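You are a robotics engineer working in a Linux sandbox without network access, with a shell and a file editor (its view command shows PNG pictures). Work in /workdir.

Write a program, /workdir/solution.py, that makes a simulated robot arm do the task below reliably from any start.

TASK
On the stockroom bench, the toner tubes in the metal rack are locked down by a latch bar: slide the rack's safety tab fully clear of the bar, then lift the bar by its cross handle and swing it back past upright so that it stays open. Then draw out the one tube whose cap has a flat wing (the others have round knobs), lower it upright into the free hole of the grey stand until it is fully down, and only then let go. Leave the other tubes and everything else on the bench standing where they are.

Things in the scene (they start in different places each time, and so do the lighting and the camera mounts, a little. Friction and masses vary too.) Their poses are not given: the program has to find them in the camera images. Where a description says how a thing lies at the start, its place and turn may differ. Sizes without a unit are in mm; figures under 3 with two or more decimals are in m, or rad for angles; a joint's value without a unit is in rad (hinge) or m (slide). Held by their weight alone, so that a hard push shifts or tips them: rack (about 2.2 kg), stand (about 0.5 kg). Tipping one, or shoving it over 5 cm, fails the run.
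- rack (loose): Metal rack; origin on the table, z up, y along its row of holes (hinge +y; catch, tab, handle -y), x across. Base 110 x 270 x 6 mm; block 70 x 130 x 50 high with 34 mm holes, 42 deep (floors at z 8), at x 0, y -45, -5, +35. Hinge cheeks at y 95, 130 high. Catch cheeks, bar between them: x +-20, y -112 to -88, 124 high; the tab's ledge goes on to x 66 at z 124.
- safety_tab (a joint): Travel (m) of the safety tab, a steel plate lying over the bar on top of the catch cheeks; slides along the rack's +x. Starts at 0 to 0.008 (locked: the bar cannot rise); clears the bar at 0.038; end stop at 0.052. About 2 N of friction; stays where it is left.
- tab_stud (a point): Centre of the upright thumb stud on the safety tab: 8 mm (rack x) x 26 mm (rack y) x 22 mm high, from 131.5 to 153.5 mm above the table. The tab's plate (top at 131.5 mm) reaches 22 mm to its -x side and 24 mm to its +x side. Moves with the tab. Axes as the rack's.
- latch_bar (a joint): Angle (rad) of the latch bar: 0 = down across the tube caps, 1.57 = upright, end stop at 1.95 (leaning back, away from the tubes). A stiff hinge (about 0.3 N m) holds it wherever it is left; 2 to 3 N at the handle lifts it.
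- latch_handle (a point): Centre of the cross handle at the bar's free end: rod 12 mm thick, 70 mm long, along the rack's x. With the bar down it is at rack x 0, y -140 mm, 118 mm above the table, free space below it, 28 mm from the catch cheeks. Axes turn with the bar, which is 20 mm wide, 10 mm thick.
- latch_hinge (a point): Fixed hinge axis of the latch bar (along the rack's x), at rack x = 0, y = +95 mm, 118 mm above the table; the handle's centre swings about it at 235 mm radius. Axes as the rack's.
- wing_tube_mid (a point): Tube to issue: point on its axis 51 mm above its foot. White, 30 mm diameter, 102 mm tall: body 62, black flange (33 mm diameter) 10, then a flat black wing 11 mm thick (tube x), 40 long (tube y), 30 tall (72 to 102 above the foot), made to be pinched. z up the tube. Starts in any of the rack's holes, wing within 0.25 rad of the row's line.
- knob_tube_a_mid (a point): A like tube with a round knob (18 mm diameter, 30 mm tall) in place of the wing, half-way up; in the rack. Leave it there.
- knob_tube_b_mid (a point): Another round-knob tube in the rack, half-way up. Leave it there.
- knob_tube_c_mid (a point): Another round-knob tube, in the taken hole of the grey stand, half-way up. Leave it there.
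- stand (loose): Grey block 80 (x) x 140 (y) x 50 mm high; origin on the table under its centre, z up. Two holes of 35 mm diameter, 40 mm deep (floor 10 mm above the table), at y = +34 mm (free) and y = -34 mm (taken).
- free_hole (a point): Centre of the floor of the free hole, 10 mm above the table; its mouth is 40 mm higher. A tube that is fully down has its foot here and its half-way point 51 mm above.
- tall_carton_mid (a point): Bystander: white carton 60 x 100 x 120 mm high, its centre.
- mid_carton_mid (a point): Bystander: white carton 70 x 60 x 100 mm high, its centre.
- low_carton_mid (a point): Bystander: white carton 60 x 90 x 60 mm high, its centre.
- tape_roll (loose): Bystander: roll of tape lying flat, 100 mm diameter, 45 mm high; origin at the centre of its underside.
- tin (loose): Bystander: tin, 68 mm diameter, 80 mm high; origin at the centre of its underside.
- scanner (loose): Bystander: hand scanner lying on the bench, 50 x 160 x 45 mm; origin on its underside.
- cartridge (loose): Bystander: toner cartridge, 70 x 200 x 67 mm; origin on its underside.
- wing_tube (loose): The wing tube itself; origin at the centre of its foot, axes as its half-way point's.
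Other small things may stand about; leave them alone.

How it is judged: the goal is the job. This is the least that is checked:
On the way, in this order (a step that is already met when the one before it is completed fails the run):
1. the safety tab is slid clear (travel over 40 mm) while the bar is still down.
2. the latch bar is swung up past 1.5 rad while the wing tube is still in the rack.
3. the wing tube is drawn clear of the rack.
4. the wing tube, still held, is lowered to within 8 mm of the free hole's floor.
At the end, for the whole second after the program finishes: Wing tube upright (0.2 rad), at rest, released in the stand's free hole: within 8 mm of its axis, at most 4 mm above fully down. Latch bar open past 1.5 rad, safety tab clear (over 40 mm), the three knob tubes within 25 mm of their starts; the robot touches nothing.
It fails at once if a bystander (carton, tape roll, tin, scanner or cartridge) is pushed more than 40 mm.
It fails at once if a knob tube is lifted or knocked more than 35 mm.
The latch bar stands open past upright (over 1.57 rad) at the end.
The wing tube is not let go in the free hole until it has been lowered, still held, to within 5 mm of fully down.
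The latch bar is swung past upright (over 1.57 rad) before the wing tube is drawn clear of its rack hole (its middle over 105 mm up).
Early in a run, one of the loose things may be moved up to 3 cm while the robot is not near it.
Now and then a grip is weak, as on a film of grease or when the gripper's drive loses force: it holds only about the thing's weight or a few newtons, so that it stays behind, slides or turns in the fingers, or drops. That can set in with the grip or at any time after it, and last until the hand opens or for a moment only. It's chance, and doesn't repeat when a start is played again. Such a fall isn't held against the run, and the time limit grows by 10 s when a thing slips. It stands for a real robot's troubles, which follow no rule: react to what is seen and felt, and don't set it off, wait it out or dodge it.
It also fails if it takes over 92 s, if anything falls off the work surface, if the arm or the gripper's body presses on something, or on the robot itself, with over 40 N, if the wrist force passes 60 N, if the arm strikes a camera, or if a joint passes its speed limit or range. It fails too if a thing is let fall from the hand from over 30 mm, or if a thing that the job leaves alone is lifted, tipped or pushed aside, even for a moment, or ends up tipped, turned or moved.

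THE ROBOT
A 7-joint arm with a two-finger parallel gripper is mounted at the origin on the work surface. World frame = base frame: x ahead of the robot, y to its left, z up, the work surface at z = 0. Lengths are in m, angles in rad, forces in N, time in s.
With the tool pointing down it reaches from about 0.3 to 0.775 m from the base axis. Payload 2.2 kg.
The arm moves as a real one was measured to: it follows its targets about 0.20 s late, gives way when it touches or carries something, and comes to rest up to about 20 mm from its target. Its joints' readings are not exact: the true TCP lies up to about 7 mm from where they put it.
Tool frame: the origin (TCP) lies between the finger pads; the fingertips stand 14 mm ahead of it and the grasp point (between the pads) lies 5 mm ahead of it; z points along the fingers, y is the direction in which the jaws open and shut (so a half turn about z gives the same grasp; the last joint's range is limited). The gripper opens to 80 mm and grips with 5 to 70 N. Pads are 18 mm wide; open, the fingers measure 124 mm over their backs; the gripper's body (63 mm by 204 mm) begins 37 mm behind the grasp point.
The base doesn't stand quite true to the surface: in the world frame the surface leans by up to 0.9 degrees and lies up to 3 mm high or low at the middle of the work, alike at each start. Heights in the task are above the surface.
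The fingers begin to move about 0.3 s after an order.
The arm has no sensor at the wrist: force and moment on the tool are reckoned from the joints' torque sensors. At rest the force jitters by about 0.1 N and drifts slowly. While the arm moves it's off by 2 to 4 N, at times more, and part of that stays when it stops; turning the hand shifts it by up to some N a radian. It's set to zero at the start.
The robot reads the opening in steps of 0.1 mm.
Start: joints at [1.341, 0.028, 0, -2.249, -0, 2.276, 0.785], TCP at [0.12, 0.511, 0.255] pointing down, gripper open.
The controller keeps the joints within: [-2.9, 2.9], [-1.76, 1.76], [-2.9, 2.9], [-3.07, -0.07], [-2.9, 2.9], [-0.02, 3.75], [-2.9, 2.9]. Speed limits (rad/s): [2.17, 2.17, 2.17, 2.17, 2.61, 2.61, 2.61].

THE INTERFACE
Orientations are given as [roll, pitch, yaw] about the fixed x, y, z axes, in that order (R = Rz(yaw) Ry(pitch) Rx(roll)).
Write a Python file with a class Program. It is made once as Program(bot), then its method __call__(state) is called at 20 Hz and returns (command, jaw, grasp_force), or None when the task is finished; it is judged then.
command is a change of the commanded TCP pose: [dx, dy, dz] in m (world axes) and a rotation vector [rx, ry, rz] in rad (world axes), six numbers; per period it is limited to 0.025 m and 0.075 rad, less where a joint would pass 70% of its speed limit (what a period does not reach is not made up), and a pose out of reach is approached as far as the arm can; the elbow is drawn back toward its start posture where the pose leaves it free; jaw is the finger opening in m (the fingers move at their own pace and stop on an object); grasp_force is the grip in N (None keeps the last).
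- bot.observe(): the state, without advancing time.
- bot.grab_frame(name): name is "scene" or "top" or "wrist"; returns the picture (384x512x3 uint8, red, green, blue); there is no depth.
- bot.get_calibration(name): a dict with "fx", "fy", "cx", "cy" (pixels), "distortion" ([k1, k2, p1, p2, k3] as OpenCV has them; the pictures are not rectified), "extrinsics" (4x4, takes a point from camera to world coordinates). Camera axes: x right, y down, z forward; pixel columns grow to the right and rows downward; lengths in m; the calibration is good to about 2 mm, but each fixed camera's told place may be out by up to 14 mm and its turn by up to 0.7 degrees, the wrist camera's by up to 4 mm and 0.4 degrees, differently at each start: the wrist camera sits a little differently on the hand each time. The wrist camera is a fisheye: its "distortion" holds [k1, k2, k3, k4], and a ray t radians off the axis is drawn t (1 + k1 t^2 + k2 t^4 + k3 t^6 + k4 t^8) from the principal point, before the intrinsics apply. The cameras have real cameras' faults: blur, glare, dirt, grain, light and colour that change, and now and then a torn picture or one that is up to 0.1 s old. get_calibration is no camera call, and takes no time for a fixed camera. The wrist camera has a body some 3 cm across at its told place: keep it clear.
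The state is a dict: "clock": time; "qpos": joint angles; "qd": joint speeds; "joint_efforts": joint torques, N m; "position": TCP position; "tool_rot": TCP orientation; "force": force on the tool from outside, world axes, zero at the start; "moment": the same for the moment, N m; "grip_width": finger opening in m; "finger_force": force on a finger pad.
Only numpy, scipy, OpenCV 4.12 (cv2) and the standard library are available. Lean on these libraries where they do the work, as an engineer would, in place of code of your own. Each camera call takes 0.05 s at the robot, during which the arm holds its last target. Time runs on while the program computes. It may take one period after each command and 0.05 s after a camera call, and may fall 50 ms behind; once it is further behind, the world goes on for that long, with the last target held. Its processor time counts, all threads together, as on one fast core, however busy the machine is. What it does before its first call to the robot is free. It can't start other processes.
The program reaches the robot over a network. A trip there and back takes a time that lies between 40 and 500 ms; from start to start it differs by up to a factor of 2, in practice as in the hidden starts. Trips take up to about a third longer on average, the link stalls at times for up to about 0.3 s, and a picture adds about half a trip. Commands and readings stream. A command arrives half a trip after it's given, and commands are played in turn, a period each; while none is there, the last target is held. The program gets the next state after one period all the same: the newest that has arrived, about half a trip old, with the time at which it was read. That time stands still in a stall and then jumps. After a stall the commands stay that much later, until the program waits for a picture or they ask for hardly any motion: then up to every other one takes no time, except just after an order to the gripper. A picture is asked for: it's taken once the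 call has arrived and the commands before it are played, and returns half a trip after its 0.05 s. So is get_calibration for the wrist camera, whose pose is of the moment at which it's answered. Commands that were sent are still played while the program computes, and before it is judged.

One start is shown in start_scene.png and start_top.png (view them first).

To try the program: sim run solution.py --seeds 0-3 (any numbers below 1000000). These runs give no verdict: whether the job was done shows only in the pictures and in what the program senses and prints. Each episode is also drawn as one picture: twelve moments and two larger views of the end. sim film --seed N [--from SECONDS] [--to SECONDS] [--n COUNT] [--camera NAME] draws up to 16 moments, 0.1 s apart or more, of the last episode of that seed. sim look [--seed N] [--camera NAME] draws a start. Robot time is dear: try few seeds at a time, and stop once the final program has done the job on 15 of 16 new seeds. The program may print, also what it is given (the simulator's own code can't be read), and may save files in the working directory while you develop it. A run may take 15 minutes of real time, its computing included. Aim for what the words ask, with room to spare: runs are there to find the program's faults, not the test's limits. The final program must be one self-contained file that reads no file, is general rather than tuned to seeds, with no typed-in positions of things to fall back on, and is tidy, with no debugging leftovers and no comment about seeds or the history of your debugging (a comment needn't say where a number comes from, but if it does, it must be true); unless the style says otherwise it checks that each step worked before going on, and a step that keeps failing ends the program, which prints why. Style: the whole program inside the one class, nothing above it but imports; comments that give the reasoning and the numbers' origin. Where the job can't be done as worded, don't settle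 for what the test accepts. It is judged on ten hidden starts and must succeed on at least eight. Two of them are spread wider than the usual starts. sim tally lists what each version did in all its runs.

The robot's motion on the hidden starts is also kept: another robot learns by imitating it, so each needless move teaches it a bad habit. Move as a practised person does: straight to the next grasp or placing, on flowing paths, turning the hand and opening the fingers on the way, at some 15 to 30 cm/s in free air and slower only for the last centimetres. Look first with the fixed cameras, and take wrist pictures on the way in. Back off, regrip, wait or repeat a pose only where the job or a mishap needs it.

View /workdir/start_scene.png

View /workdir/start_top.png

```bash
cd /workdir; ls -la; sim --help; sim run --help; sim look --help; sim film --help; nproc; python3 -c "import cv2,scipy,numpy;print(cv2.__version__,scipy.__version__,numpy.__version__)"; python3 -c "import matplotlib"
```

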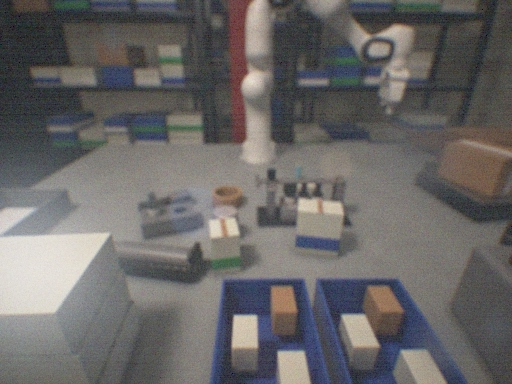

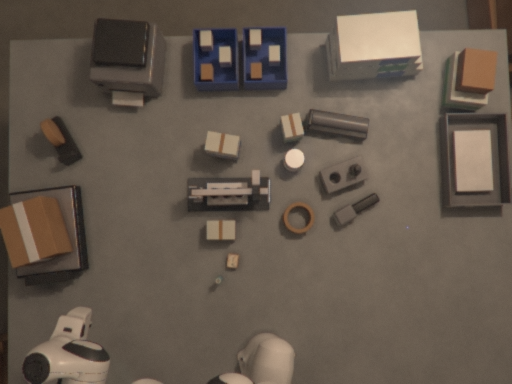

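```text
total 580
drwxr-xr-x  3 agent agent   4096 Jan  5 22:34 .
drwxr-xr-x 23 root  root    4096 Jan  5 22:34 ..
drwxr-xr-x  2 agent agent   4096 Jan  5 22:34 pics
-rw-r--r--  1 agent agent 351108 Jan  1  1970 start_scene.png
-rw-r--r--  1 agent agent 228092 Jan  1  1970 start_top.png
usage: sim [-h] {run,look,film,tally} ...

positional arguments:
  {run,look,film,tally}

options:
  -h, --help            show this help message and exit
usage: sim run [-h] [--seeds SEEDS] [--film] program

positional arguments:
  program

options:
  -h, --help     show this help message and exit
  --seeds SEEDS
  --film
usage: sim look [-h] [--seed SEED] [--camera CAMERA]

options:
  -h, --help       show this help message and exit
  --seed SEED
  --camera CAMERA
usage: sim film [-h] [--seed SEED] [--from START] [--to STOP] [--n N]
                [--camera CAMERA]

options:
  -h, --help       show this help message and exit
  --seed SEED
  --from START
  --to STOP
  --n N
  --camera CAMERA
4
4.12.0 1.16.1 2.3.5
Traceback (most recent call last):
  File "<string>", line 1, in <module>
    import matplotlib
ModuleNotFoundError: No module named 'matplotlib'
```

```bash
cd /workdir; ls pics; sim tally; for s in 0 1 2; do sim look --seed $s --camera top; done; sim look --seed 0 --camera wrist; sim look --seed 0; ls -la pics
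```

```text
no runs yet
picture: /workdir/pics/look_1.png
picture: /workdir/pics/look_2.png
picture: /workdir/pics/look_3.png
picture: /workdir/pics/look_4.png
picture: /workdir/pics/look_5.png
total 1400
drwxr-xr-x 2 agent agent   4096 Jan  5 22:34 .
drwxr-xr-x 3 agent agent   4096 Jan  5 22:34 ..
-rw-r--r-- 1 agent agent 229180 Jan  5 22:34 look_1.png
-rw-r--r-- 1 agent agent 232210 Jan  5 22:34 look_2.png
-rw-r--r-- 1 agent agent 282528 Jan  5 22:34 look_3.png
-rw-r--r-- 1 agent agent 274184 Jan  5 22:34 look_4.png
-rw-r--r-- 1 agent agent 402217 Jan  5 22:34 look_5.png
```

```bash
cd /workdir; for s in 3 4 5 6 7 8 9 10 11; do sim look --seed $s --camera top; done; python3 -c "
import cv2,numpy as np
ims=[cv2.imread(f'pics/look_{i}.png') for i in [1,2,3,6,7,8,9,10,11,12,13,14]]
print(ims[0].shape)
cv2.imwrite('m.png',np.vstack([np.hstack(ims[i:i+3]) for i in range(0,12,3)]))"
```

View /workdir/m.png

View /workdir/pics/look_4.png

```text
picture: /workdir/pics/look_6.png
picture: /workdir/pics/look_7.png
picture: /workdir/pics/look_8.png
picture: /workdir/pics/look_9.png
picture: /workdir/pics/look_10.png
picture: /workdir/pics/look_11.png
picture: /workdir/pics/look_12.png
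picture: /workdir/pics/look_13.png
picture: /workdir/pics/look_14.png
(384, 512, 3)
```

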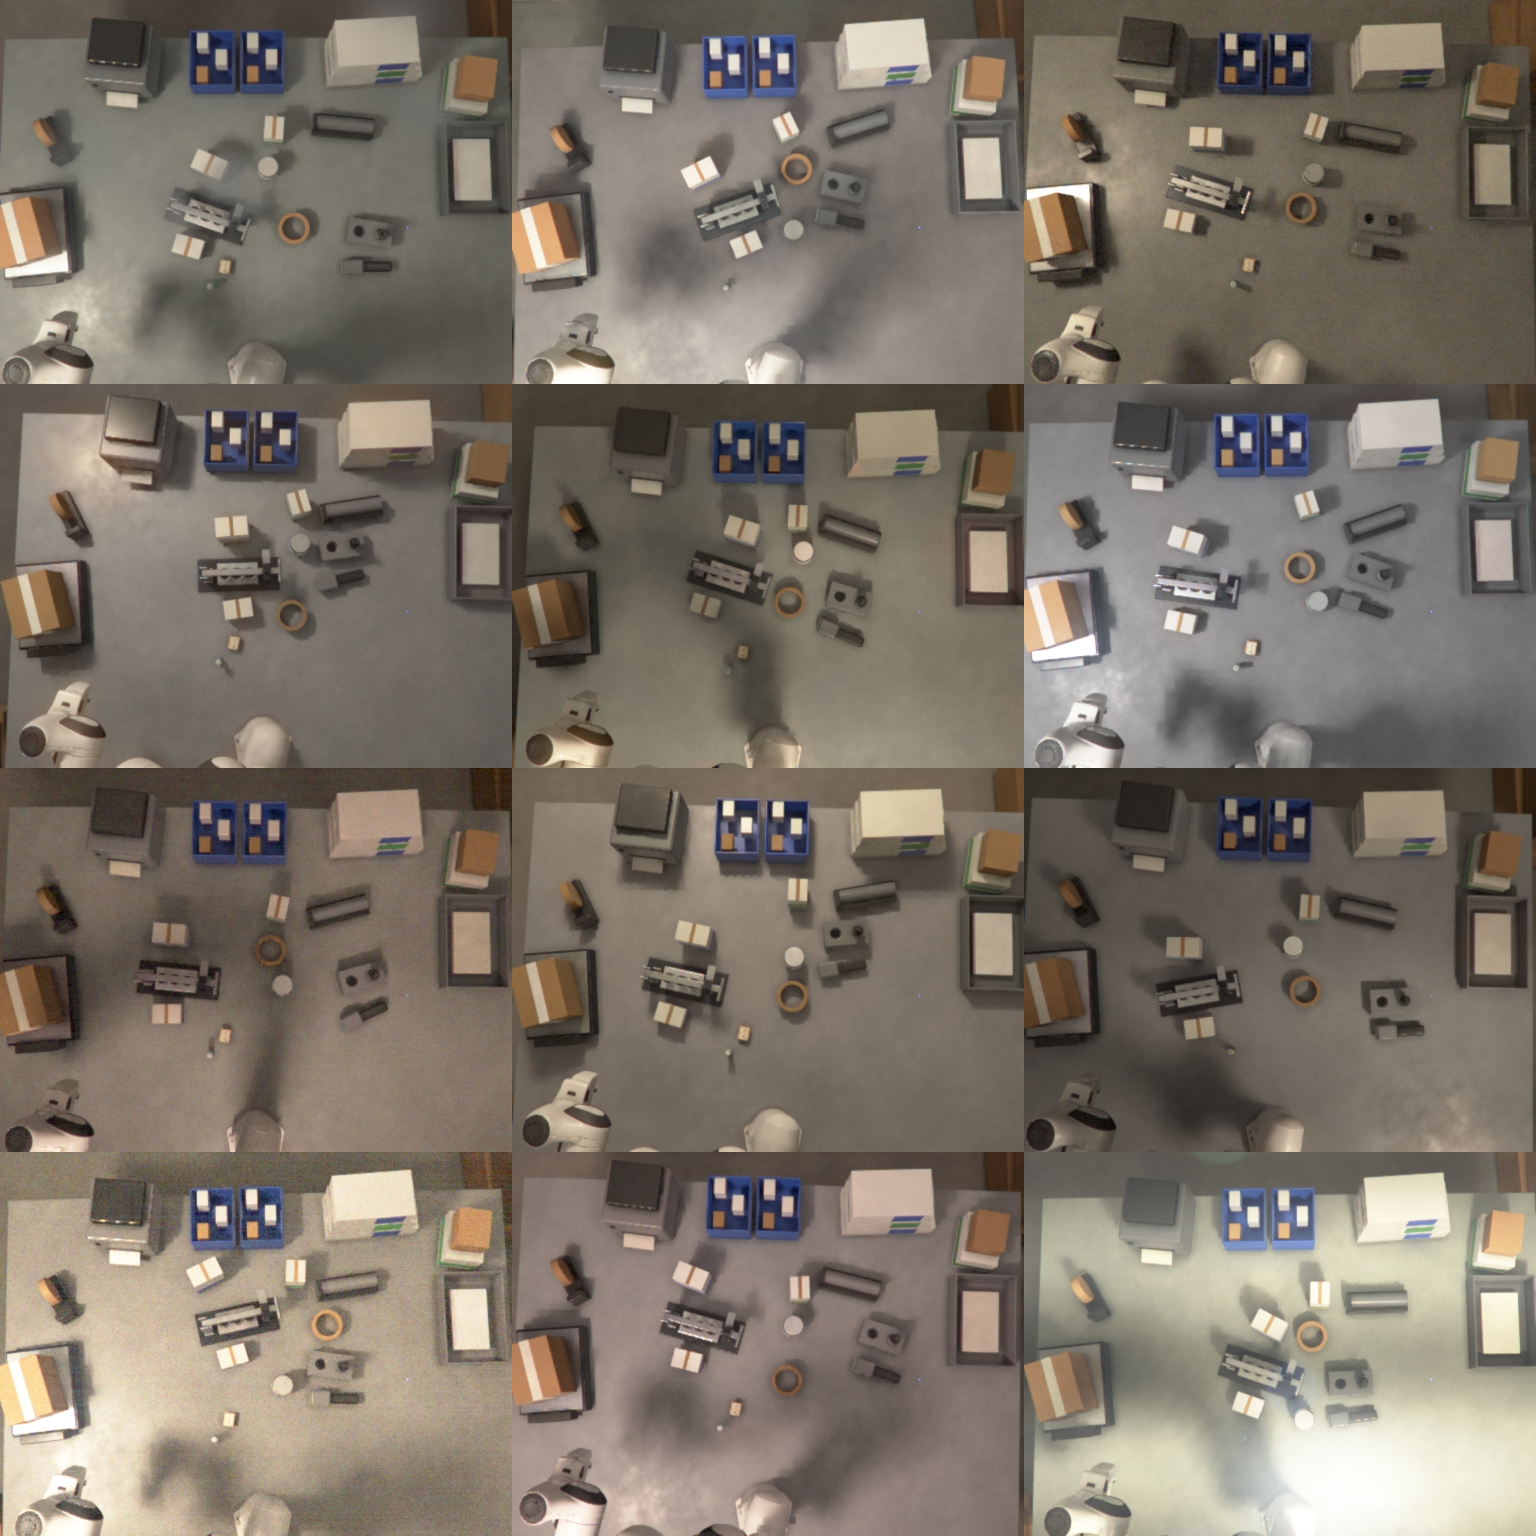

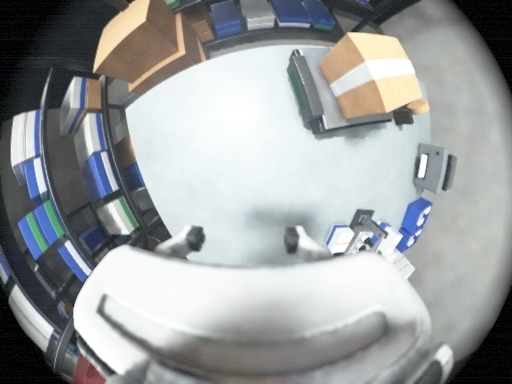

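```bash
cd /workdir; mkdir -p dev data; cat > dev/p0.py <<'E'
import numpy as np, cv2, pickle
class Program:
    def __init__(s,bot):
        s.bot=bot; s.n=0
    def __call__(s,st):
        np.set_printoptions(precision=4,suppress=True)
        if s.n==0:
            print(st)
            d={}
            for c in ['top','scene','wrist']:
                im=s.bot.grab_frame(c); print(s.bot.observe()['clock']); k=s.bot.get_calibration(c); print(c,k,s.bot.observe()['clock']); d[c]=(im,k)
            d['st']=st
            pickle.dump(d,open('data/p0.pkl','wb'))
        s.n+=1
        print(st['clock'])
        if s.n>3: return None
        return [0]*6,0.08,None
E
sim run dev/p0.py --seeds 0; ls data
```

```text
seed 0: ran (1.85 s)
  peaks (forces smoothed over 0.04 s; joint_speed as a share of its limit): {'wrist_N': 0.03, 'joint_speed': 0.0}
  printed:
    {'clock': 0.0, 'qpos': array([ 1.3409,  0.029 ,  0.0001, -2.2547, -0.    ,  2.276 ,  0.7854]), 'qd': array([-0.0017, -0.0013, -0.0011, -0.0004,  0.0009,  0.0028,  0.0003]), 'joint_efforts': array([ -0.1788, -29.5831,  -0.1018,  22.0172,   0.4799,   2.5916,
             0.0341]), 'position': array([0.119 , 0.5088, 0.2515]), 'tool_rot': array([-3.1416,  0.0077,  1.341 ]), 'force': array([0., 0., 0.]), 'moment': array([-0.0021, -0.0013, -0.0031]), 'finger_force': 0.0, 'grip_width': 0.080512}
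    0.0917
    top {'fx': 487.04, 'fy': 487.04, 'cx': 267.65999999999997, 'cy': 199.82000000000002, 'distortion': array([-0.0148,  0.    ,  0.    ,  0.    ,  0.    ]), 'extrinsics': array([[-0.013 , -0.998 ,  0.0621,  0.432 ],
           [-0.9998,  0.0121, -0.0144, -0.0118],
           [ 0.0136, -0.0622, -0.998 ,  1.5989],
           [ 0.    ,  0.    ,  0.    ,  1.    ]])} 0.0917
    0.2083
    scene {'fx': 272.512, 'fy': 271.776, 'cx': 253.12399999999997, 'cy': 185.908, 'distortion': array([ 0.057, -0.05 ,  0.   ,  0.   ,  0.   ]), 'extrinsics': array([[ 0.0198,  0.4305, -0.9024,  1.2292],
           [ 0.9998, -0.0099,  0.0172, -0.035 ],
           [-0.0016, -0.9026, -0.4306,  0.4542],
           [ 0.    ,  0.    ,  0.    ,  1.    ]])} 0.2083
    0.3167
    wrist {'fx': 122.0, 'fy': 121.75999999999999, 'cx': 256.3, 'cy': 189.62, 'distortion': array([ 0.1013, -0.0175,  0.    ,  0.    ]), 'extrinsics': array([[ 0.9736, -0.2129, -0.0819,  0.1504],
           [-0.2282, -0.9077, -0.3521,  0.5817],
           [ 0.0006,  0.3615, -0.9324,  0.3297],
           [ 0.    ,  0.    ,  0.    ,  1.    ]])} 0.3583
    0.0
    0.4083
    0.4583
    0.5083
seed 0 drawn, picture: /workdir/pics/film_1_0.png
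1 run
p0.pkl
```

```bash
cd /workdir; mkdir -p looks; i=0; for n in 1 2 3 6 7 8 9 10 11 12 13 14; do cp pics/look_$n.png looks/top_$i.png; i=$((i+1)); done; time (for s in $(seq 12 47); do f=$(sim look --seed $s --camera top | cut -d' ' -f2); mv $f looks/top_$s.png; done); python3 -c "
import cv2,numpy as np
ims=[cv2.resize(cv2.imread(f'looks/top_{i}.png')[130:280,120:400],None,fx=3,fy=3,interpolation=cv2.INTER_CUBIC) for i in [0,3,5,7,8,11]]
cv2.imwrite('m.png',np.vstack([np.hstack(ims[i:i+2]) for i in range(0,6,2)]))
ims=[cv2.imread(f'looks/top_{i}.png')[80:310,100:420] for i in range(12,48)]
cv2.imwrite('m2.png',np.vstack([np.hstack(ims[i:i+6]) for i in range(0,36,6)]))
"
```

View /workdir/m.png

View /workdir/m2.png

```text

real	2m11.823s
user	0m1.450s
sys	0m0.418s
```

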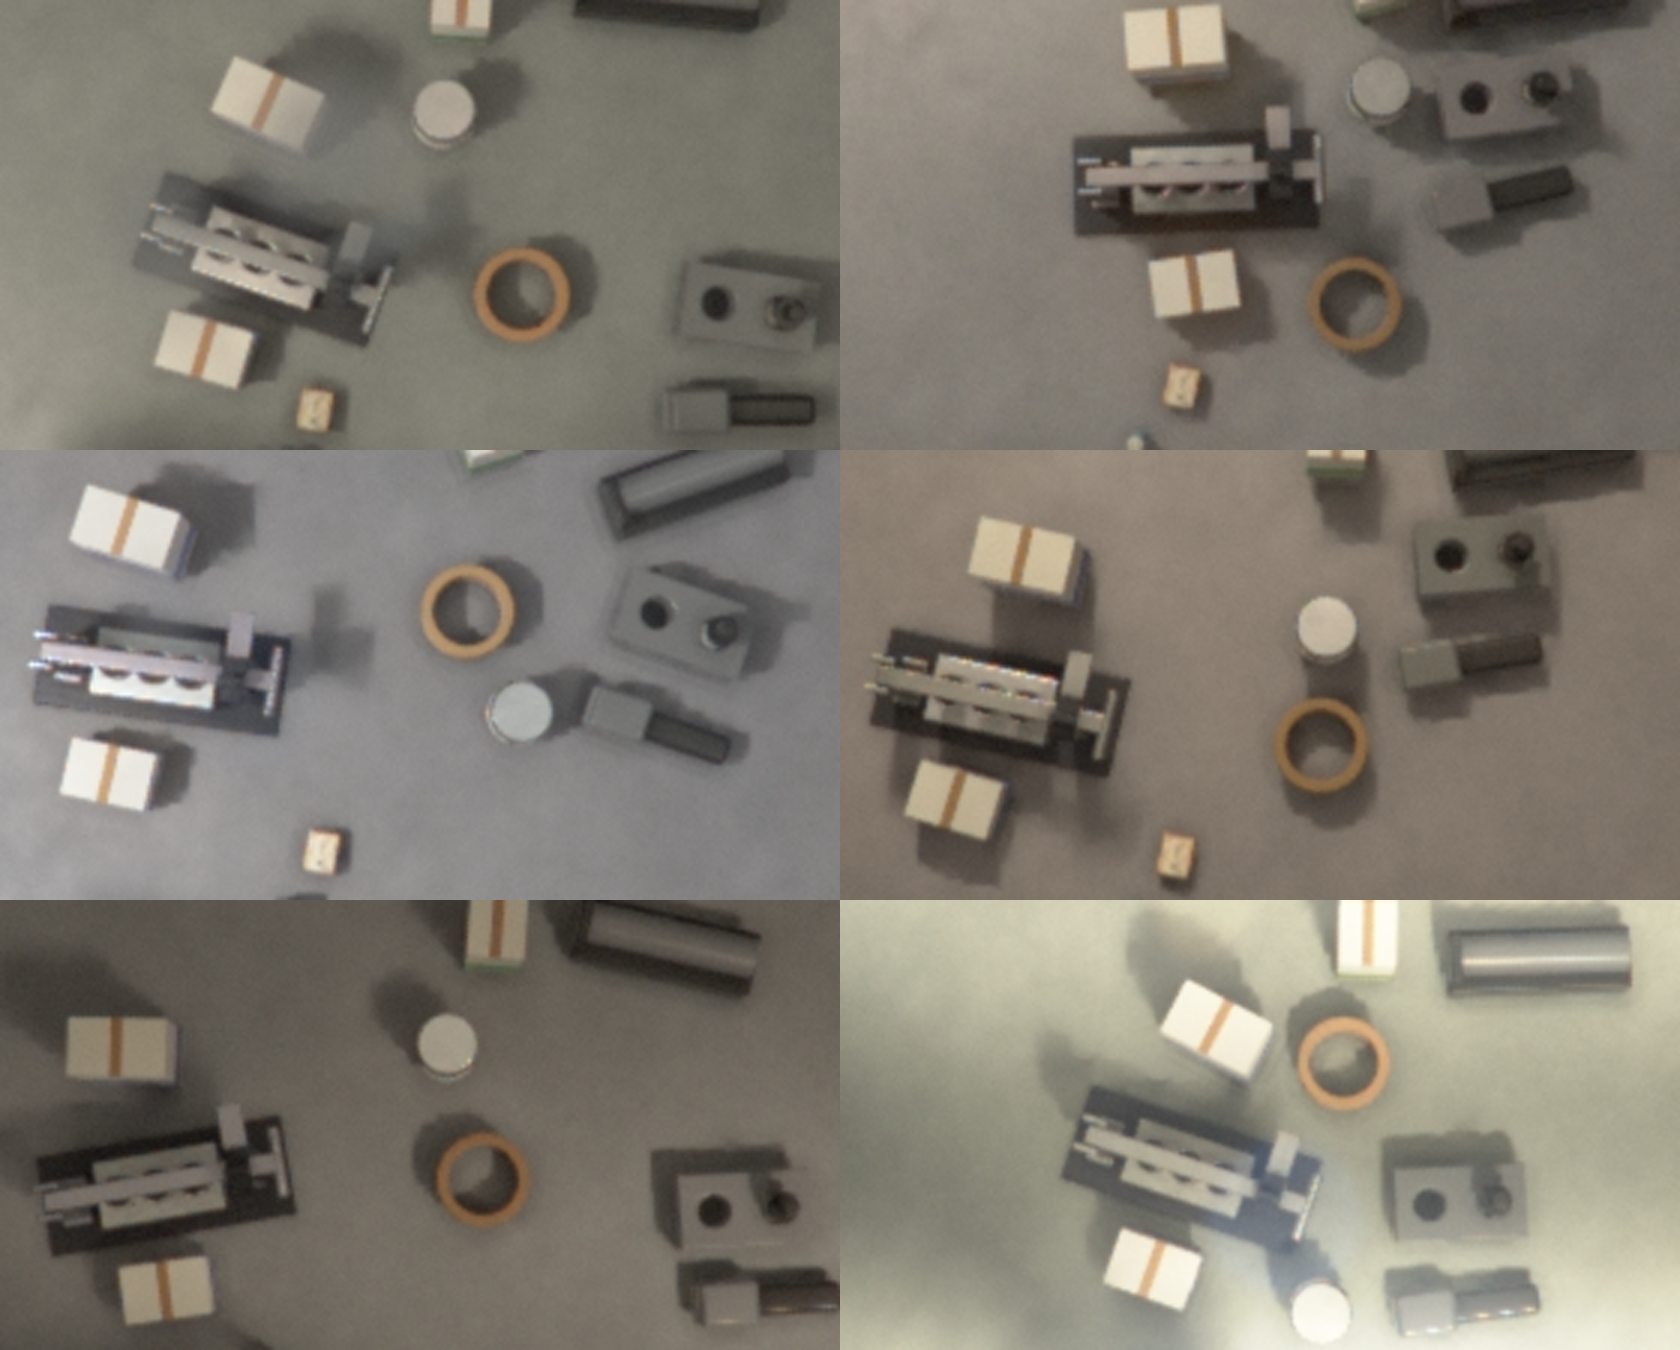

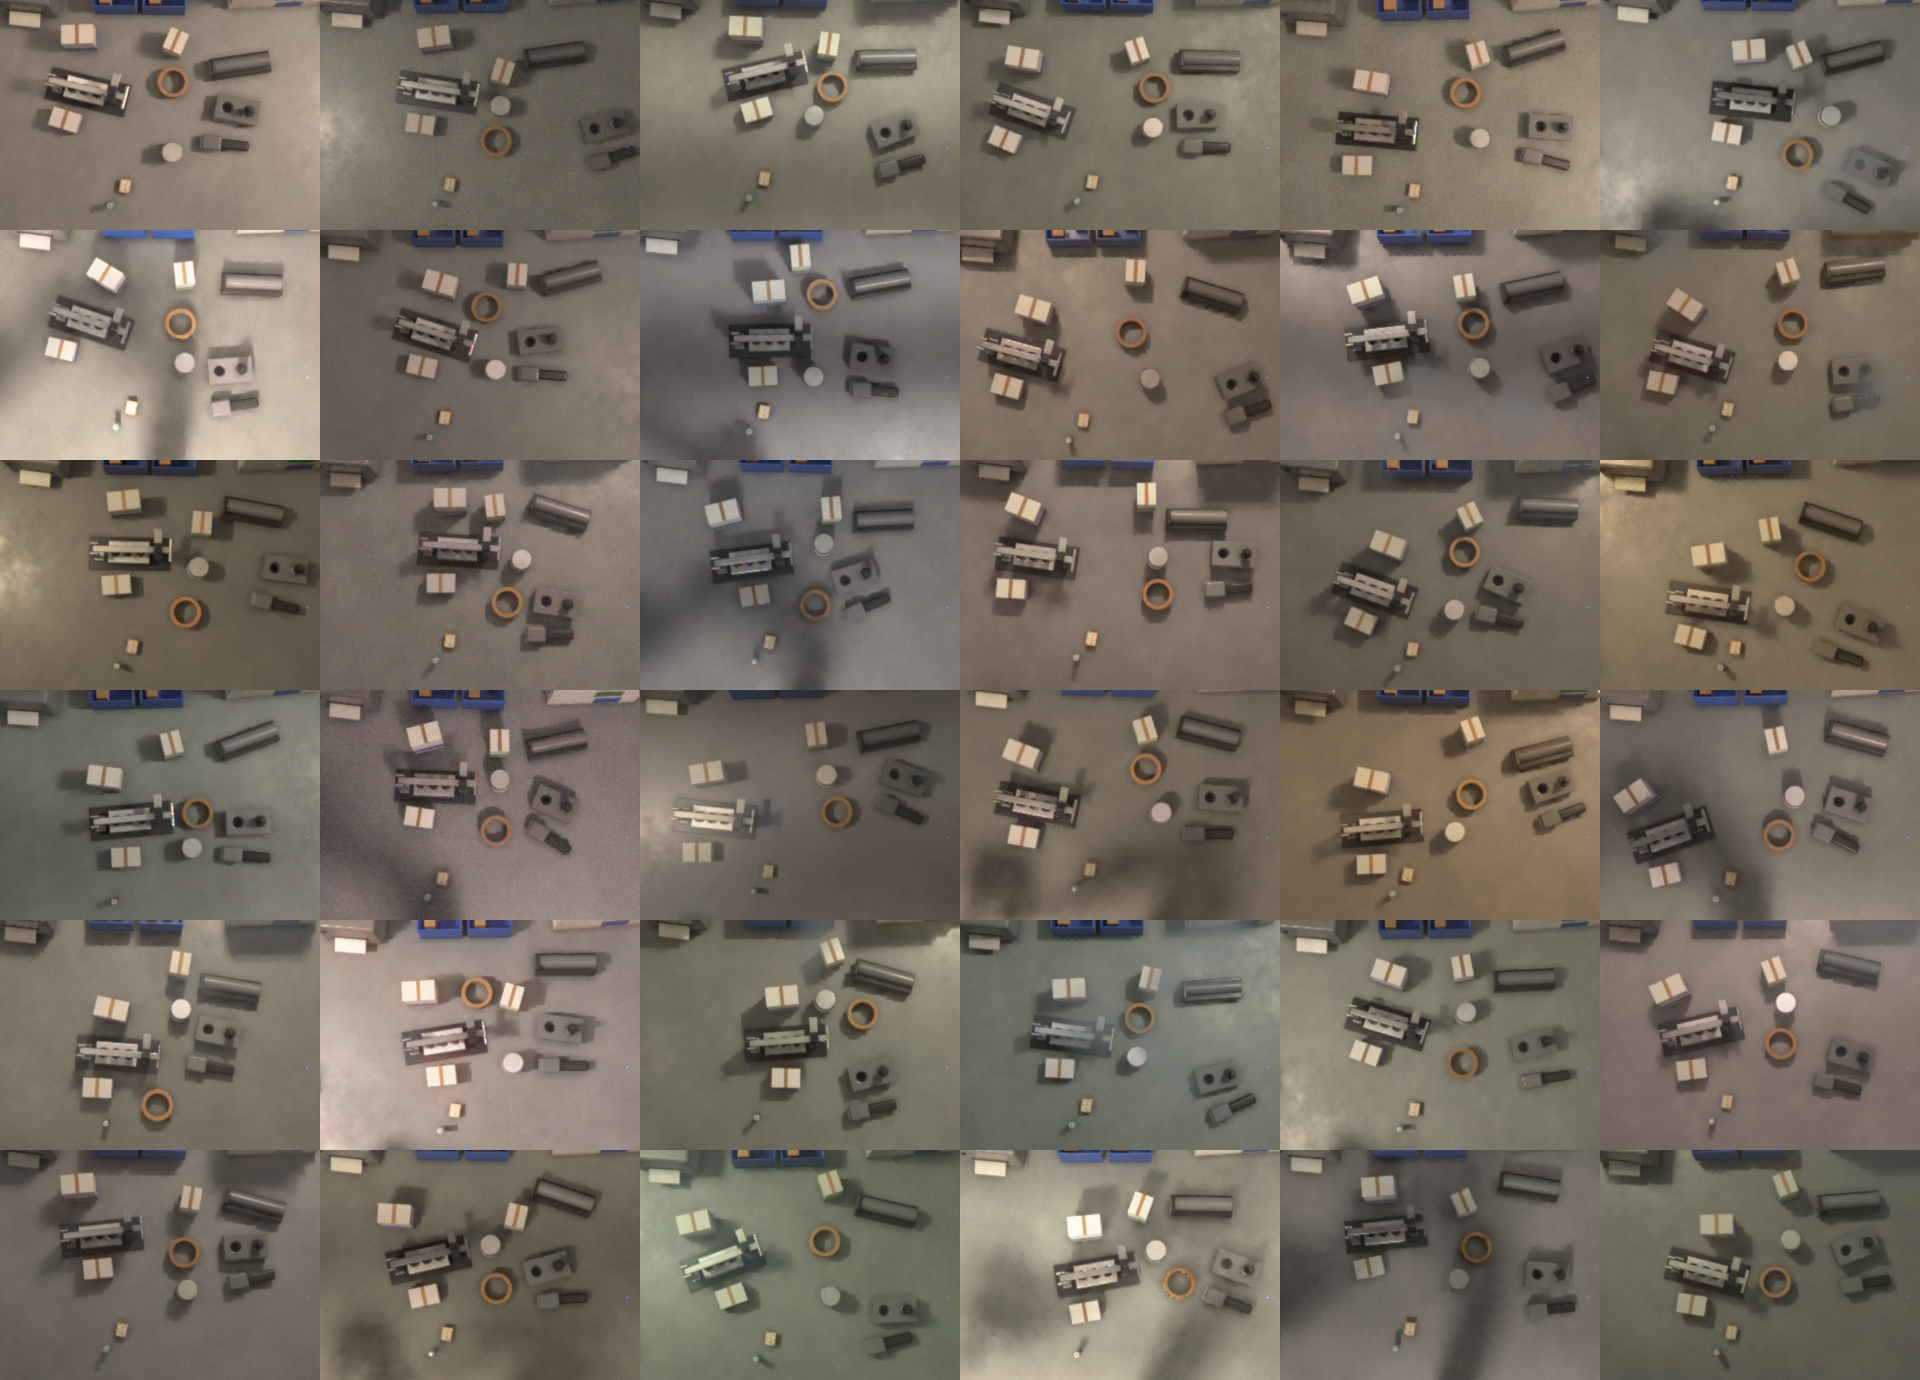

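```bash
cd /workdir; cat > dev/top.py <<'E'
import numpy as np, cv2
from scipy.spatial.transform import Rotation as Rot
class Top:
    @staticmethod
    def pose(p=(0,0,0),r=(0,0,0)):
        T=np.eye(4); T[:3,:3]=cv2.Rodrigues(np.array(r,float))[0]; T[:3,3]=p; return T
    @staticmethod
    def put(T,p): return np.asarray(p,float)@T[:3,:3].T+T[:3,3]
    @staticmethod
    def box(x,y,z): return np.array([[a,b,c] for a in x for b in y for c in z])/1000
    @staticmethod
    def cyl(x,y,r,z):
        a=np.linspace(0,2*np.pi,16,endpoint=False)
        return np.array([[x+r*np.cos(t),y+r*np.sin(t),c] for t in a for c in z])/1000
    def sketches(s):
        b,c=s.box,s.cyl
        rack=[(b((-67,67),(-147,147),[0]),0),(b((-55,55),(-135,135),(0,6)),-.8),(b((-35,35),(-70,60),[50]),.15)]
        rack+=[(c(0,y,16,[80]),-.7) for y in (-45,-5,35)]
        rack+=[(b((-10,10),(-140,105),[123]),.2),(b((-35,35),(-145,-135),[120]),.1),(b((20,66),(-112,-88),[124]),.15),(b((-22,24),(-113,-87),[131]),-.8)]
        stand=[(b((-52,52),(-82,82),[25]),0),(b((-40,40),(-70,70),(0,50)),-.4),(b((-40,40),(-70,70),[50]),-.15),(c(0,34,17.5,[50]),-1),(c(0,-34,16.5,(72,82)),-.8),(c(0,-34,9,(82,112)),-.9)]
        return rack,stand
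    def pin(s,cal,P):
        q=s.put(np.linalg.inv(cal['extrinsics']),P)
        K=np.array([[cal['fx'],0,cal['cx']],[0,cal['fy'],cal['cy']],[0,0,1]])
        return cv2.projectPoints(q.reshape(-1,3),np.zeros(3),np.zeros(3),K,np.asarray(cal['distortion']))[0][:,0]
    def ground(s,cal,uv,z):
        K=np.array([[cal['fx'],0,cal['cx']],[0,cal['fy'],cal['cy']],[0,0,1]])
        n=cv2.undistortPoints(np.array([[uv]],float),K,np.asarray(cal['distortion']))[0,0]
        E=cal['extrinsics']; d=E[:3,:3]@[*n,1]
        return E[:3,3]+d*(z-E[2,3])/d[2]
    def templ(s,cal,sk,T,half,scale):
        up=3
        im=np.zeros(((2*half+1)*up,)*2,np.float32); mask=None
        P=s.pin(cal,s.put(T,np.vstack([[0,0,.05]]+[v for v,_ in sk])))
        P=((P[1:]-P[0])*scale+half)*up+1
        i=0
        for v,sh in sk:
            h=cv2.convexHull(np.int32(np.round(P[i:i+len(v)]))); i+=len(v)
            if mask is None: mask=cv2.fillConvexPoly(im.copy(),h,1)
            cv2.fillConvexPoly(im,h,sh)
        im,mask=[cv2.resize(a,(2*half+1,)*2,interpolation=cv2.INTER_AREA) for a in (im,mask)]
        return cv2.GaussianBlur(im,(0,0),.7),np.float32(mask>.5)
    def find(s,img,cal,sk):
        g=np.log(cv2.cvtColor(img,cv2.COLOR_RGB2GRAY).astype(np.float32)+5)
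        g=cv2.GaussianBlur(g,(0,0),.7); g-=g.mean()
        sm=cv2.pyrDown(g)
        half=int(np.linalg.norm(sk[0][0],axis=1).max()*cal['fx']/cal['extrinsics'][2,3])+3
        h2=half//2
        mid=s.ground(cal,(256,192),0)
        yaws=np.arange(-np.pi,np.pi-.01,np.pi/16)
        sc=[]
        for y in yaws:
            t,m=s.templ(cal,sk,s.pose(mid,(0,0,y)),h2,.5)
            sc.append(cv2.matchTemplate(sm,t,cv2.TM_CCOEFF_NORMED,mask=m))
        sc=np.nan_to_num(np.array(sc),posinf=0,neginf=0); best=sc.max(0)
        out=[]
        for _ in range(4):
            _,v,_,(u,w)=cv2.minMaxLoc(best); cv2.circle(best,(u,w),4,-1,-1)
            y0=yaws[sc[:,w,u].argmax()]; c=2*(np.array([u,w])+h2)
            p=s.ground(cal,c,.05)*[1,1,0]
            patch=cv2.getRectSubPix(g,(2*half+13,)*2,tuple(map(float,c)))
            r=[]
            for y in np.r_[y0+np.linspace(-.15,.15,7),y0+np.pi+np.linspace(-.15,.15,7)]:
                t,m=s.templ(cal,sk,s.pose(p,(0,0,y)),half,1)
                _,v2,_,l=cv2.minMaxLoc(cv2.matchTemplate(patch,t,cv2.TM_CCOEFF_NORMED,mask=m))
                r.append((v2,*s.ground(cal,c+l-6,.05)[:2],(y+np.pi)%(2*np.pi)-np.pi,v))
            out+= [max(r[:7]),max(r[7:])]
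        return sorted(out,reverse=True)
if __name__=='__main__':
    import pickle,time
    cv2.setNumThreads(1)
    np.set_printoptions(precision=3,suppress=True,linewidth=200)
    cal=pickle.load(open('data/p0.pkl','rb'))['top'][1]; t=Top()
    for i in range(48):
        im=cv2.imread(f'looks/top_{i}.png')[...,::-1]; t0=time.process_time()
        o=[t.find(im,cal,sk) for sk in t.sketches()]
        print(i,*[f'{np.array(a[0])} {np.array(a[1][:4])}' for a in o],round(time.process_time()-t0,2))
E
python3 dev/top.py
```

```text
0 [ 0.676  0.482  0.166 -0.343  0.541] [0.59  0.479 0.159 2.799] [ 0.744  0.422 -0.356 -0.15   0.69 ] [ 0.695  0.314 -0.375  3.095] 0.95
1 [0.771 0.495 0.112 0.343 0.696] [0.674 0.491 0.118 0.343] [ 0.697  0.455 -0.254  2.945  0.676] [0.636 0.272 0.701 0.15 ] 0.93
2 [ 0.729  0.56   0.238 -0.293  0.571] [ 0.718  0.56   0.238 -0.293] [ 0.811  0.464 -0.312 -0.146  0.772] [ 0.748  0.356 -0.328  2.995] 0.89
3 [0.755 0.564 0.066 0.    0.703] [0.711 0.564 0.073 0.   ] [ 0.672  0.632 -0.21  -2.653  0.678] [0.607 0.33  0.614 0.146] 0.85
4 [ 0.854  0.559  0.14  -0.343  0.768] [ 0.823  0.559  0.143 -0.343] [ 0.748  0.48  -0.255  2.992  0.733] [ 0.731  0.48  -0.255 -0.15 ] 0.87
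5 [ 0.74   0.525  0.276 -0.146  0.507] [ 0.716  0.525  0.276 -0.146] [ 0.735  0.563 -0.292 -0.346  0.665] [ 0.707  0.445 -0.292  2.799] 0.92
6 [ 0.831  0.496  0.264 -0.1    0.557] [0.641 0.493 0.254 3.042] [ 0.746  0.512 -0.284  2.063  0.718] [ 0.684  0.492 -0.332  0.293] 0.84
7 [ 0.766  0.493  0.283 -0.246  0.652] [ 0.705  0.49   0.277 -0.246] [ 0.754  0.638 -0.248 -0.05   0.734] [ 0.7    0.638 -0.248 -3.092] 0.81
8 [0.866 0.452 0.273 0.146 0.682] [0.838 0.452 0.27  0.146] [ 0.634  0.422 -0.349 -2.992  0.678] [ 0.621  0.346 -0.341 -0.146] 1.05
9 [0.832 0.632 0.069 0.196 0.755] [0.805 0.632 0.072 0.196] [ 0.755  0.469 -0.171 -2.553  0.735] [ 0.726  0.382 -0.272  3.045] 1.02
10 [ 0.738  0.614  0.222 -0.296  0.567] [0.604 0.611 0.216 2.845] [ 0.761  0.572 -0.363 -0.346  0.707] [ 0.7    0.453 -0.369  2.799] 1.11
11 [ 0.703  0.472  0.074 -0.343  0.542] [ 0.524  0.935 -0.356 -3.042] [ 0.65   0.453 -0.171  2.063  0.649] [ 0.626  0.453 -0.168 -1.078] 1.09
12 [ 0.871  0.627  0.232 -0.246  0.754] [ 0.813  0.63   0.238 -0.246] [ 0.757  0.557 -0.253  2.995  0.767] [ 0.727  0.557 -0.256 -0.246] 1.06
13 [ 0.773  0.626  0.136 -0.146  0.721] [ 0.718  0.626  0.13  -0.146] [ 0.859  0.504 -0.409  0.196  0.832] [ 0.712  0.414 -0.458 -2.945] 0.83
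14 [0.753 0.674 0.11  0.246 0.663] [0.712 0.674 0.117 0.246] [ 0.65   0.38  -0.358 -2.849  0.639] [ 0.577  0.681 -0.101 -1.032] 0.82
15 [ 0.773  0.567  0.286 -0.343  0.671] [ 0.763  0.567  0.286 -0.343] [ 0.651  0.429 -0.308 -3.092  0.657] [ 0.621  0.423 -0.253 -2.995] 0.86
16 [ 0.849  0.499  0.204 -0.1    0.631] [0.611 0.499 0.197 3.042] [ 0.822  0.501 -0.358  3.092  0.808] [ 0.772  0.501 -0.361 -0.1  ] 0.85
17 [ 0.753  0.592  0.021 -0.096  0.641] [0.693 0.592 0.018 3.045] [ 0.709  0.264 -0.31   2.653  0.726] [ 0.605  0.264 -0.313 -0.489] 0.8
18 [ 0.825  0.624  0.222 -0.343  0.644] [ 0.801  0.624  0.222 -0.343] [ 0.661  0.366 -0.268  3.042  0.675] [ 0.656  0.462 -0.229  0.05 ] 0.95
19 [ 0.86   0.584  0.143 -0.343  0.749] [ 0.846  0.584  0.143 -0.343] [ 0.782  0.558 -0.199 -2.992  0.78 ] [ 0.749  0.558 -0.202  0.1  ] 0.83
20 [0.792 0.561 0.092 0.    0.791] [0.604 0.561 0.105 0.   ] [ 0.739  0.503 -0.236 -3.142  0.764] [ 0.723  0.503 -0.239 -0.1  ] 0.8
21 [ 0.708  0.522  0.315 -0.296  0.542] [ 0.689  0.522  0.315 -0.246] [ 0.797  0.428 -0.394  0.296  0.763] [ 0.727  0.428 -0.394 -2.895] 0.82
22 [0.664 0.569 0.168 0.096 0.571] [ 0.518  0.568  0.162 -3.045] [ 0.755  0.51  -0.409  0.246  0.702] [ 0.618  0.711 -0.36  -2.845] 0.82
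23 [ 0.797  0.515  0.219 -0.293  0.646] [ 0.793  0.515  0.219 -0.296] [ 0.685  0.429 -0.263 -1.913  0.679] [ 0.647  0.429 -0.26   1.228] 0.86
24 [0.765 0.619 0.095 0.    0.708] [ 0.646  0.619  0.095 -3.142] [ 0.823  0.559 -0.411 -0.15   0.703] [ 0.749  0.437 -0.404  2.899] 0.88
25 [ 0.751  0.632  0.069 -0.1    0.653] [0.549 0.628 0.063 3.092] [ 0.677  0.433 -0.196 -2.21   0.63 ] [ 0.652  0.433 -0.196  1.032] 0.83
26 [0.838 0.591 0.155 0.096 0.746] [0.789 0.591 0.149 0.1  ] [ 0.678  0.536 -0.185  0.343  0.68 ] [ 0.666  0.461 -0.245 -2.895] 0.76
27 [ 0.791  0.608  0.267 -0.146  0.661] [ 0.747  0.608  0.264 -0.146] [0.632 0.322 0.689 0.1   0.678] [ 0.544  0.692 -0.298 -3.092] 0.76
28 [ 0.778  0.502  0.21  -0.343  0.664] [ 0.767  0.502  0.213 -0.343] [ 0.664  0.501 -0.172 -2.26   0.65 ] [ 0.63   0.497 -0.172  0.982] 0.76
29 [ 0.687  0.46   0.166 -0.146  0.604] [0.549 0.46  0.159 2.995] [ 0.825  0.387 -0.326 -0.393  0.782] [ 0.742  0.281 -0.285  2.799] 0.88
30 [0.871 0.497 0.092 0.1   0.788] [0.68  0.498 0.105 0.1  ] [ 0.754  0.486 -0.287 -3.142  0.81 ] [ 0.733  0.486 -0.29   0.   ] 0.89
31 [ 0.815  0.61   0.139 -0.05   0.74 ] [ 0.719  0.61   0.149 -0.05 ] [ 0.715  0.548 -0.25   2.899  0.723] [ 0.696  0.548 -0.25  -0.343] 0.98
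32 [ 0.545  0.509  0.273 -0.1    0.478] [0.535 0.506 0.264 3.042] [ 0.844  0.627 -0.345 -0.346  0.833] [ 0.732  0.627 -0.345  2.895] 1.05
33 [ 0.709  0.551  0.267 -0.196  0.552] [0.551 0.551 0.261 2.945] [ 0.771  0.563 -0.33  -0.1    0.717] [ 0.685  0.451 -0.318 -3.142] 0.97
34 [0.767 0.473 0.188 0.096 0.661] [0.575 0.473 0.2   0.1  ] [ 0.694  0.601 -0.367 -2.845  0.687] [ 0.69   0.576 -0.311 -2.503] 1.11
35 [0.827 0.452 0.286 0.343 0.506] [0.8   0.452 0.289 0.293] [ 0.733  0.544 -0.291 -0.246  0.707] [ 0.705  0.544 -0.291  2.995] 0.93
36 [ 0.774  0.488  0.134 -0.1    0.659] [0.553 0.488 0.131 3.042] [ 0.649  0.551 -0.195 -0.346  0.63 ] [ 0.645  0.551 -0.195  2.895] 0.81
37 [0.813 0.526 0.111 0.146 0.731] [0.768 0.526 0.118 0.146] [ 0.763  0.563 -0.266 -0.15   0.745] [ 0.758  0.448 -0.305  3.045] 0.91
38 [0.801 0.522 0.045 0.05  0.76 ] [ 0.578  0.522  0.041 -3.092] [ 0.679  0.42  -0.234  0.246  0.672] [ 0.669  0.417 -0.231 -2.995] 0.94
39 [ 0.662  0.546  0.156 -0.146  0.512] [ 0.658  0.546  0.153 -0.146] [ 0.761  0.406 -0.317 -3.045  0.777] [ 0.689  0.41  -0.32   0.196] 0.89
40 [ 0.764  0.588  0.168 -0.296  0.557] [0.647 0.584 0.159 2.845] [ 0.887  0.512 -0.307  0.246  0.85 ] [ 0.792  0.512 -0.307 -2.895] 0.88
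41 [0.798 0.562 0.187 0.196 0.746] [0.746 0.559 0.194 0.196] [ 0.752  0.477 -0.299 -0.393  0.752] [ 0.708  0.477 -0.299  2.849] 1.03
42 [0.802 0.643 0.184 0.1   0.612] [0.716 0.639 0.194 0.1  ] [ 0.678  0.57  -0.244 -1.767  0.639] [ 0.674  0.599 -0.283 -0.1  ] 1.17
43 [0.743 0.565 0.165 0.196 0.67 ] [0.712 0.565 0.168 0.196] [ 0.689  0.488 -0.194 -1.424  0.664] [ 0.666  0.438 -0.302 -3.092] 1.18
44 [0.676 0.557 0.248 0.343 0.542] [ 0.539  0.554  0.257 -2.799] [ 0.745  0.4   -0.307  0.05   0.712] [ 0.652  0.302 -0.314 -2.899] 1.13
45 [0.835 0.516 0.073 0.196 0.814] [0.77  0.516 0.08  0.196] [ 0.738  0.533 -0.381 -0.346  0.755] [ 0.698  0.536 -0.381  2.945] 1.25
46 [0.806 0.652 0.171 0.096 0.661] [ 0.631  0.652  0.165 -3.045] [ 0.82   0.511 -0.351  0.     0.816] [ 0.717  0.511 -0.351 -3.142] 1.31
47 [ 0.747  0.527  0.169 -0.246  0.625] [0.561 0.524 0.162 2.845] [ 0.638  0.479 -0.376 -2.845  0.657] [ 0.586  0.676  0.608 -0.832] 1.35
```

```bash
cd /workdir; python3 - <<'E'
s=open('dev/top.py').read()
a=s.index('    def templ'); 
s=s[:a]+'''    @staticmethod
    def band(im,k=1.):
        return cv2.GaussianBlur(im,(0,0),.8)-cv2.GaussianBlur(im,(0,0),SIG*k)
    def templ(s,cal,sk,T,half,scale):
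        up=3
        im=np.zeros(((2*half+1)*up,)*2,np.float32)
        P=s.pin(cal,s.put(T,np.vstack([[0,0,.05]]+[v for v,_ in sk])))
        P=((P[1:]-P[0])*scale+half)*up+1
        i=0; mask=None
        for v,sh in sk:
            h=cv2.convexHull(np.int32(np.round(P[i:i+len(v)]))); i+=len(v)
            if mask is None: mask=cv2.fillConvexPoly(im.copy(),h,1)
            cv2.fillConvexPoly(im,h,sh)
        im,mask=[cv2.resize(a,(2*half+1,)*2,interpolation=cv2.INTER_AREA) for a in (im,mask)]
        return s.band(im,scale),np.float32(mask>.5)
    def find(s,img,cal,sk):
        g=np.log(cv2.cvtColor(img,cv2.COLOR_RGB2GRAY).astype(np.float32)+5)
        sm=s.band(cv2.pyrDown(g),.5); g=s.band(g)
        sm=np.tanh(sm/CL); g=np.tanh(g/CL/2)
        half=int(np.linalg.norm(sk[0][0],axis=1).max()*cal['fx']/cal['extrinsics'][2,3])+3
        h2=half//2
        mid=s.ground(cal,(256,192),0)
        yaws=np.linspace(-1.2,1.2,13)
        sc=[]
        for y in yaws:
            t,m=s.templ(cal,sk,s.pose(mid,(0,0,y)),h2,.5)
            sc.append(cv2.matchTemplate(sm,t,cv2.TM_CCORR_NORMED,mask=m))
        sc=np.nan_to_num(np.array(sc),posinf=0,neginf=0); best=sc.max(0)
        out=[]
        for k in range(5):
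            _,v,_,(u,w)=cv2.minMaxLoc(best); cv2.circle(best,(u,w),5,-1,-1)
            y0=yaws[sc[:,w,u].argmax()]; c=2*(np.array([u,w])+h2)
            p=s.ground(cal,c,.05)*[1,1,0]
            patch=cv2.getRectSubPix(g,(2*half+13,)*2,tuple(map(float,c)))
            r=[]
            for y in y0+np.linspace(-.15,.15,7):
                t,m=s.templ(cal,sk,s.pose(p,(0,0,y)),half,1)
                _,v2,_,l=cv2.minMaxLoc(cv2.matchTemplate(patch,t,cv2.TM_CCORR_NORMED,mask=m))
                r.append((v2,*s.ground(cal,c+l-6,.05)[:2],y,k))
            out+= [max(r)]
        return sorted(out,reverse=True)
SIG=3.5; CL=.1
if __name__=='__main__':
    import pickle,time
    cv2.setNumThreads(1)
    np.set_printoptions(precision=2,suppress=True,linewidth=200)
    cal=pickle.load(open('data/p0.pkl','rb'))['top'][1]; t=Top(); ims=[]
    for i in range(48):
        im0=cv2.imread(f'looks/top_{i}.png'); im=im0[...,::-1]; t0=time.process_time()
        o=[t.find(im,cal,sk) for sk in t.sketches()]
        print(i,*[f'{np.array(a[0])} {a[1][0]:.2f}' for a in o],round(time.process_time()-t0,2))
'''
open('dev/top.py','w').write(s)
E
python3 dev/top.py
```

```text
0 [ 0.8   0.48  0.17 -0.35  0.  ] 0.41 [ 0.64  0.42 -0.36 -0.15  0.  ] 0.60 0.34
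1 [0.76 0.49 0.11 0.3  0.  ] 0.43 [ 0.67  0.57 -0.24 -0.2   0.  ] 0.57 0.32
2 [ 0.82  0.56  0.24 -0.3   0.  ] 0.34 [ 0.67  0.46 -0.31 -0.15  0.  ] 0.55 0.31
3 [0.79 0.56 0.07 0.   0.  ] 0.51 [ 0.66  0.65 -0.27  0.05  0.  ] 0.45 0.28
4 [ 0.79  0.56  0.14 -0.3   0.  ] 0.53 [ 0.65  0.48 -0.25 -0.25  0.  ] 0.54 0.25
5 [ 0.84  0.53  0.28 -0.15  0.  ] 0.49 [ 0.68  0.56 -0.29 -0.35  0.  ] 0.52 0.32
6 [ 0.78  0.5   0.26 -0.1   0.  ] 0.39 [ 0.7   0.5  -0.33  0.35  0.  ] 0.49 0.3
7 [ 0.79  0.49  0.28 -0.25  0.  ] 0.54 [ 0.7   0.64 -0.25  0.    0.  ] 0.56 0.47
8 [0.86 0.45 0.27 0.15 0.  ] 0.50 [ 0.62  0.42 -0.35  0.05  0.  ] 0.50 0.29
9 [0.81 0.63 0.07 0.2  0.  ] 0.55 [ 0.61  0.48 -0.23 -0.15  0.  ] 0.48 0.3
10 [ 0.74  0.61  0.23 -0.3   0.  ] 0.38 [ 0.72  0.58 -0.36 -0.3   0.  ] 0.58 0.32
11 [ 0.76  0.47  0.07 -0.35  0.  ] 0.51 [ 0.65  0.43 -0.22  0.1   0.  ] 0.56 0.33
12 [ 0.83  0.63  0.23 -0.25  0.  ] 0.54 [ 0.62  0.56 -0.26 -0.25  0.  ] 0.51 0.33
13 [ 0.79  0.63  0.14 -0.15  0.  ] 0.47 [ 0.75  0.5  -0.41  0.2   0.  ] 0.57 0.32
14 [0.79 0.68 0.11 0.2  0.  ] 0.53 [ 0.6   0.5  -0.31  0.3   0.  ] 0.47 0.31
15 [ 0.83  0.57  0.29 -0.35  0.  ] 0.75 [ 0.55  0.54 -0.26 -0.1   0.  ] 0.44 0.32
16 [ 0.77  0.5   0.2  -0.1   0.  ] 0.51 [ 0.68  0.5  -0.36 -0.1   0.  ] 0.46 0.3
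17 [ 0.81  0.59  0.02 -0.1   0.  ] 0.53 [ 0.63  0.37 -0.35 -0.4   0.  ] 0.45 0.31
18 [ 0.77  0.63  0.23 -0.35  0.  ] 0.50 [ 0.64  0.46 -0.23  0.15  0.  ] 0.53 0.3
19 [ 0.82  0.58  0.14 -0.3   0.  ] 0.52 [ 0.63  0.56 -0.2   0.1   0.  ] 0.47 0.31
20 [0.79 0.56 0.09 0.   0.  ] 0.48 [ 0.61  0.5  -0.24 -0.15  0.  ] 0.50 0.27
21 [ 0.81  0.52  0.31 -0.3   0.  ] 0.38 [ 0.75  0.43 -0.39  0.35  0.  ] 0.49 0.31
22 [0.73 0.57 0.17 0.1  0.  ] 0.43 [ 0.68  0.51 -0.41  0.3   0.  ] 0.48 0.32
23 [ 0.8   0.51  0.22 -0.3   0.  ] 0.50 [ 0.63  0.46 -0.31  0.05  0.  ] 0.51 0.34
24 [0.78 0.62 0.09 0.   0.  ] 0.49 [ 0.73  0.56 -0.41 -0.15  1.  ] 0.47 0.36
25 [ 0.74  0.63  0.07 -0.05  0.  ] 0.49 [ 0.61  0.45 -0.25 -0.25  0.  ] 0.53 0.37
26 [0.77 0.59 0.16 0.1  0.  ] 0.48 [ 0.64  0.54 -0.18  0.3   0.  ] 0.56 0.37
27 [ 0.78  0.61  0.27 -0.15  0.  ] 0.48 [ 0.65  0.61 -0.37 -0.1   0.  ] 0.41 0.33
28 [ 0.78  0.5   0.21 -0.35  0.  ] 0.35 [ 0.65  0.51 -0.22 -0.45  0.  ] 0.48 0.33
29 [ 0.81  0.46  0.17 -0.15  0.  ] 0.52 [ 0.7   0.39 -0.32 -0.4   0.  ] 0.59 0.33
30 [0.83 0.5  0.09 0.1  0.  ] 0.49 [ 0.63  0.49 -0.29  0.    0.  ] 0.44 0.32
31 [ 0.76  0.61  0.14 -0.05  0.  ] 0.46 [ 0.63  0.55 -0.25 -0.4   0.  ] 0.53 0.32
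32 [ 0.73  0.51  0.27 -0.1   0.  ] 0.31 [ 0.77  0.63 -0.34 -0.35  0.  ] 0.48 0.32
33 [ 0.75  0.55  0.27 -0.2   0.  ] 0.42 [ 0.71  0.56 -0.33 -0.1   0.  ] 0.58 0.36
34 [0.81 0.47 0.18 0.1  0.  ] 0.48 [ 0.59  0.6  -0.37  0.3   0.  ] 0.45 0.38
35 [0.81 0.45 0.29 0.3  0.  ] 0.67 [ 0.64  0.54 -0.29 -0.35  0.  ] 0.51 0.33
36 [ 0.83  0.49  0.13 -0.1   0.  ] 0.50 [ 0.67  0.55 -0.2  -0.3   0.  ] 0.43 0.32
37 [0.84 0.53 0.11 0.15 0.  ] 0.50 [ 0.65  0.56 -0.27 -0.15  0.  ] 0.51 0.32
38 [0.82 0.52 0.04 0.05 0.  ] 0.51 [ 0.63  0.42 -0.23  0.2   0.  ] 0.51 0.31
39 [ 0.73  0.55  0.15 -0.15  0.  ] 0.54 [ 0.59  0.41 -0.32  0.25  0.  ] 0.47 0.31
40 [ 0.79  0.59  0.17 -0.3   0.  ] 0.51 [ 0.82  0.51 -0.31  0.25  0.  ] 0.61 0.33
41 [0.81 0.56 0.19 0.2  0.  ] 0.50 [ 0.74  0.48 -0.3  -0.35  0.  ] 0.57 0.34
42 [0.82 0.64 0.18 0.1  0.  ] 0.50 [ 0.64  0.6  -0.28  0.    0.  ] 0.39 0.34
43 [0.8  0.57 0.17 0.2  0.  ] 0.51 [ 0.59  0.53 -0.22  0.2   0.  ] 0.56 0.36
44 [0.77 0.56 0.25 0.35 0.  ] 0.55 [ 0.68  0.4  -0.31  0.    0.  ] 0.48 0.32
45 [0.8  0.52 0.07 0.15 0.  ] 0.50 [ 0.7   0.53 -0.38 -0.35  0.  ] 0.54 0.3
46 [0.73 0.65 0.17 0.1  0.  ] 0.43 [ 0.74  0.51 -0.35 -0.05  0.  ] 0.56 0.34
47 [ 0.79  0.53  0.17 -0.25  0.  ] 0.26 [ 0.68  0.6  -0.32  0.3   0.  ] 0.48 0.31
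```

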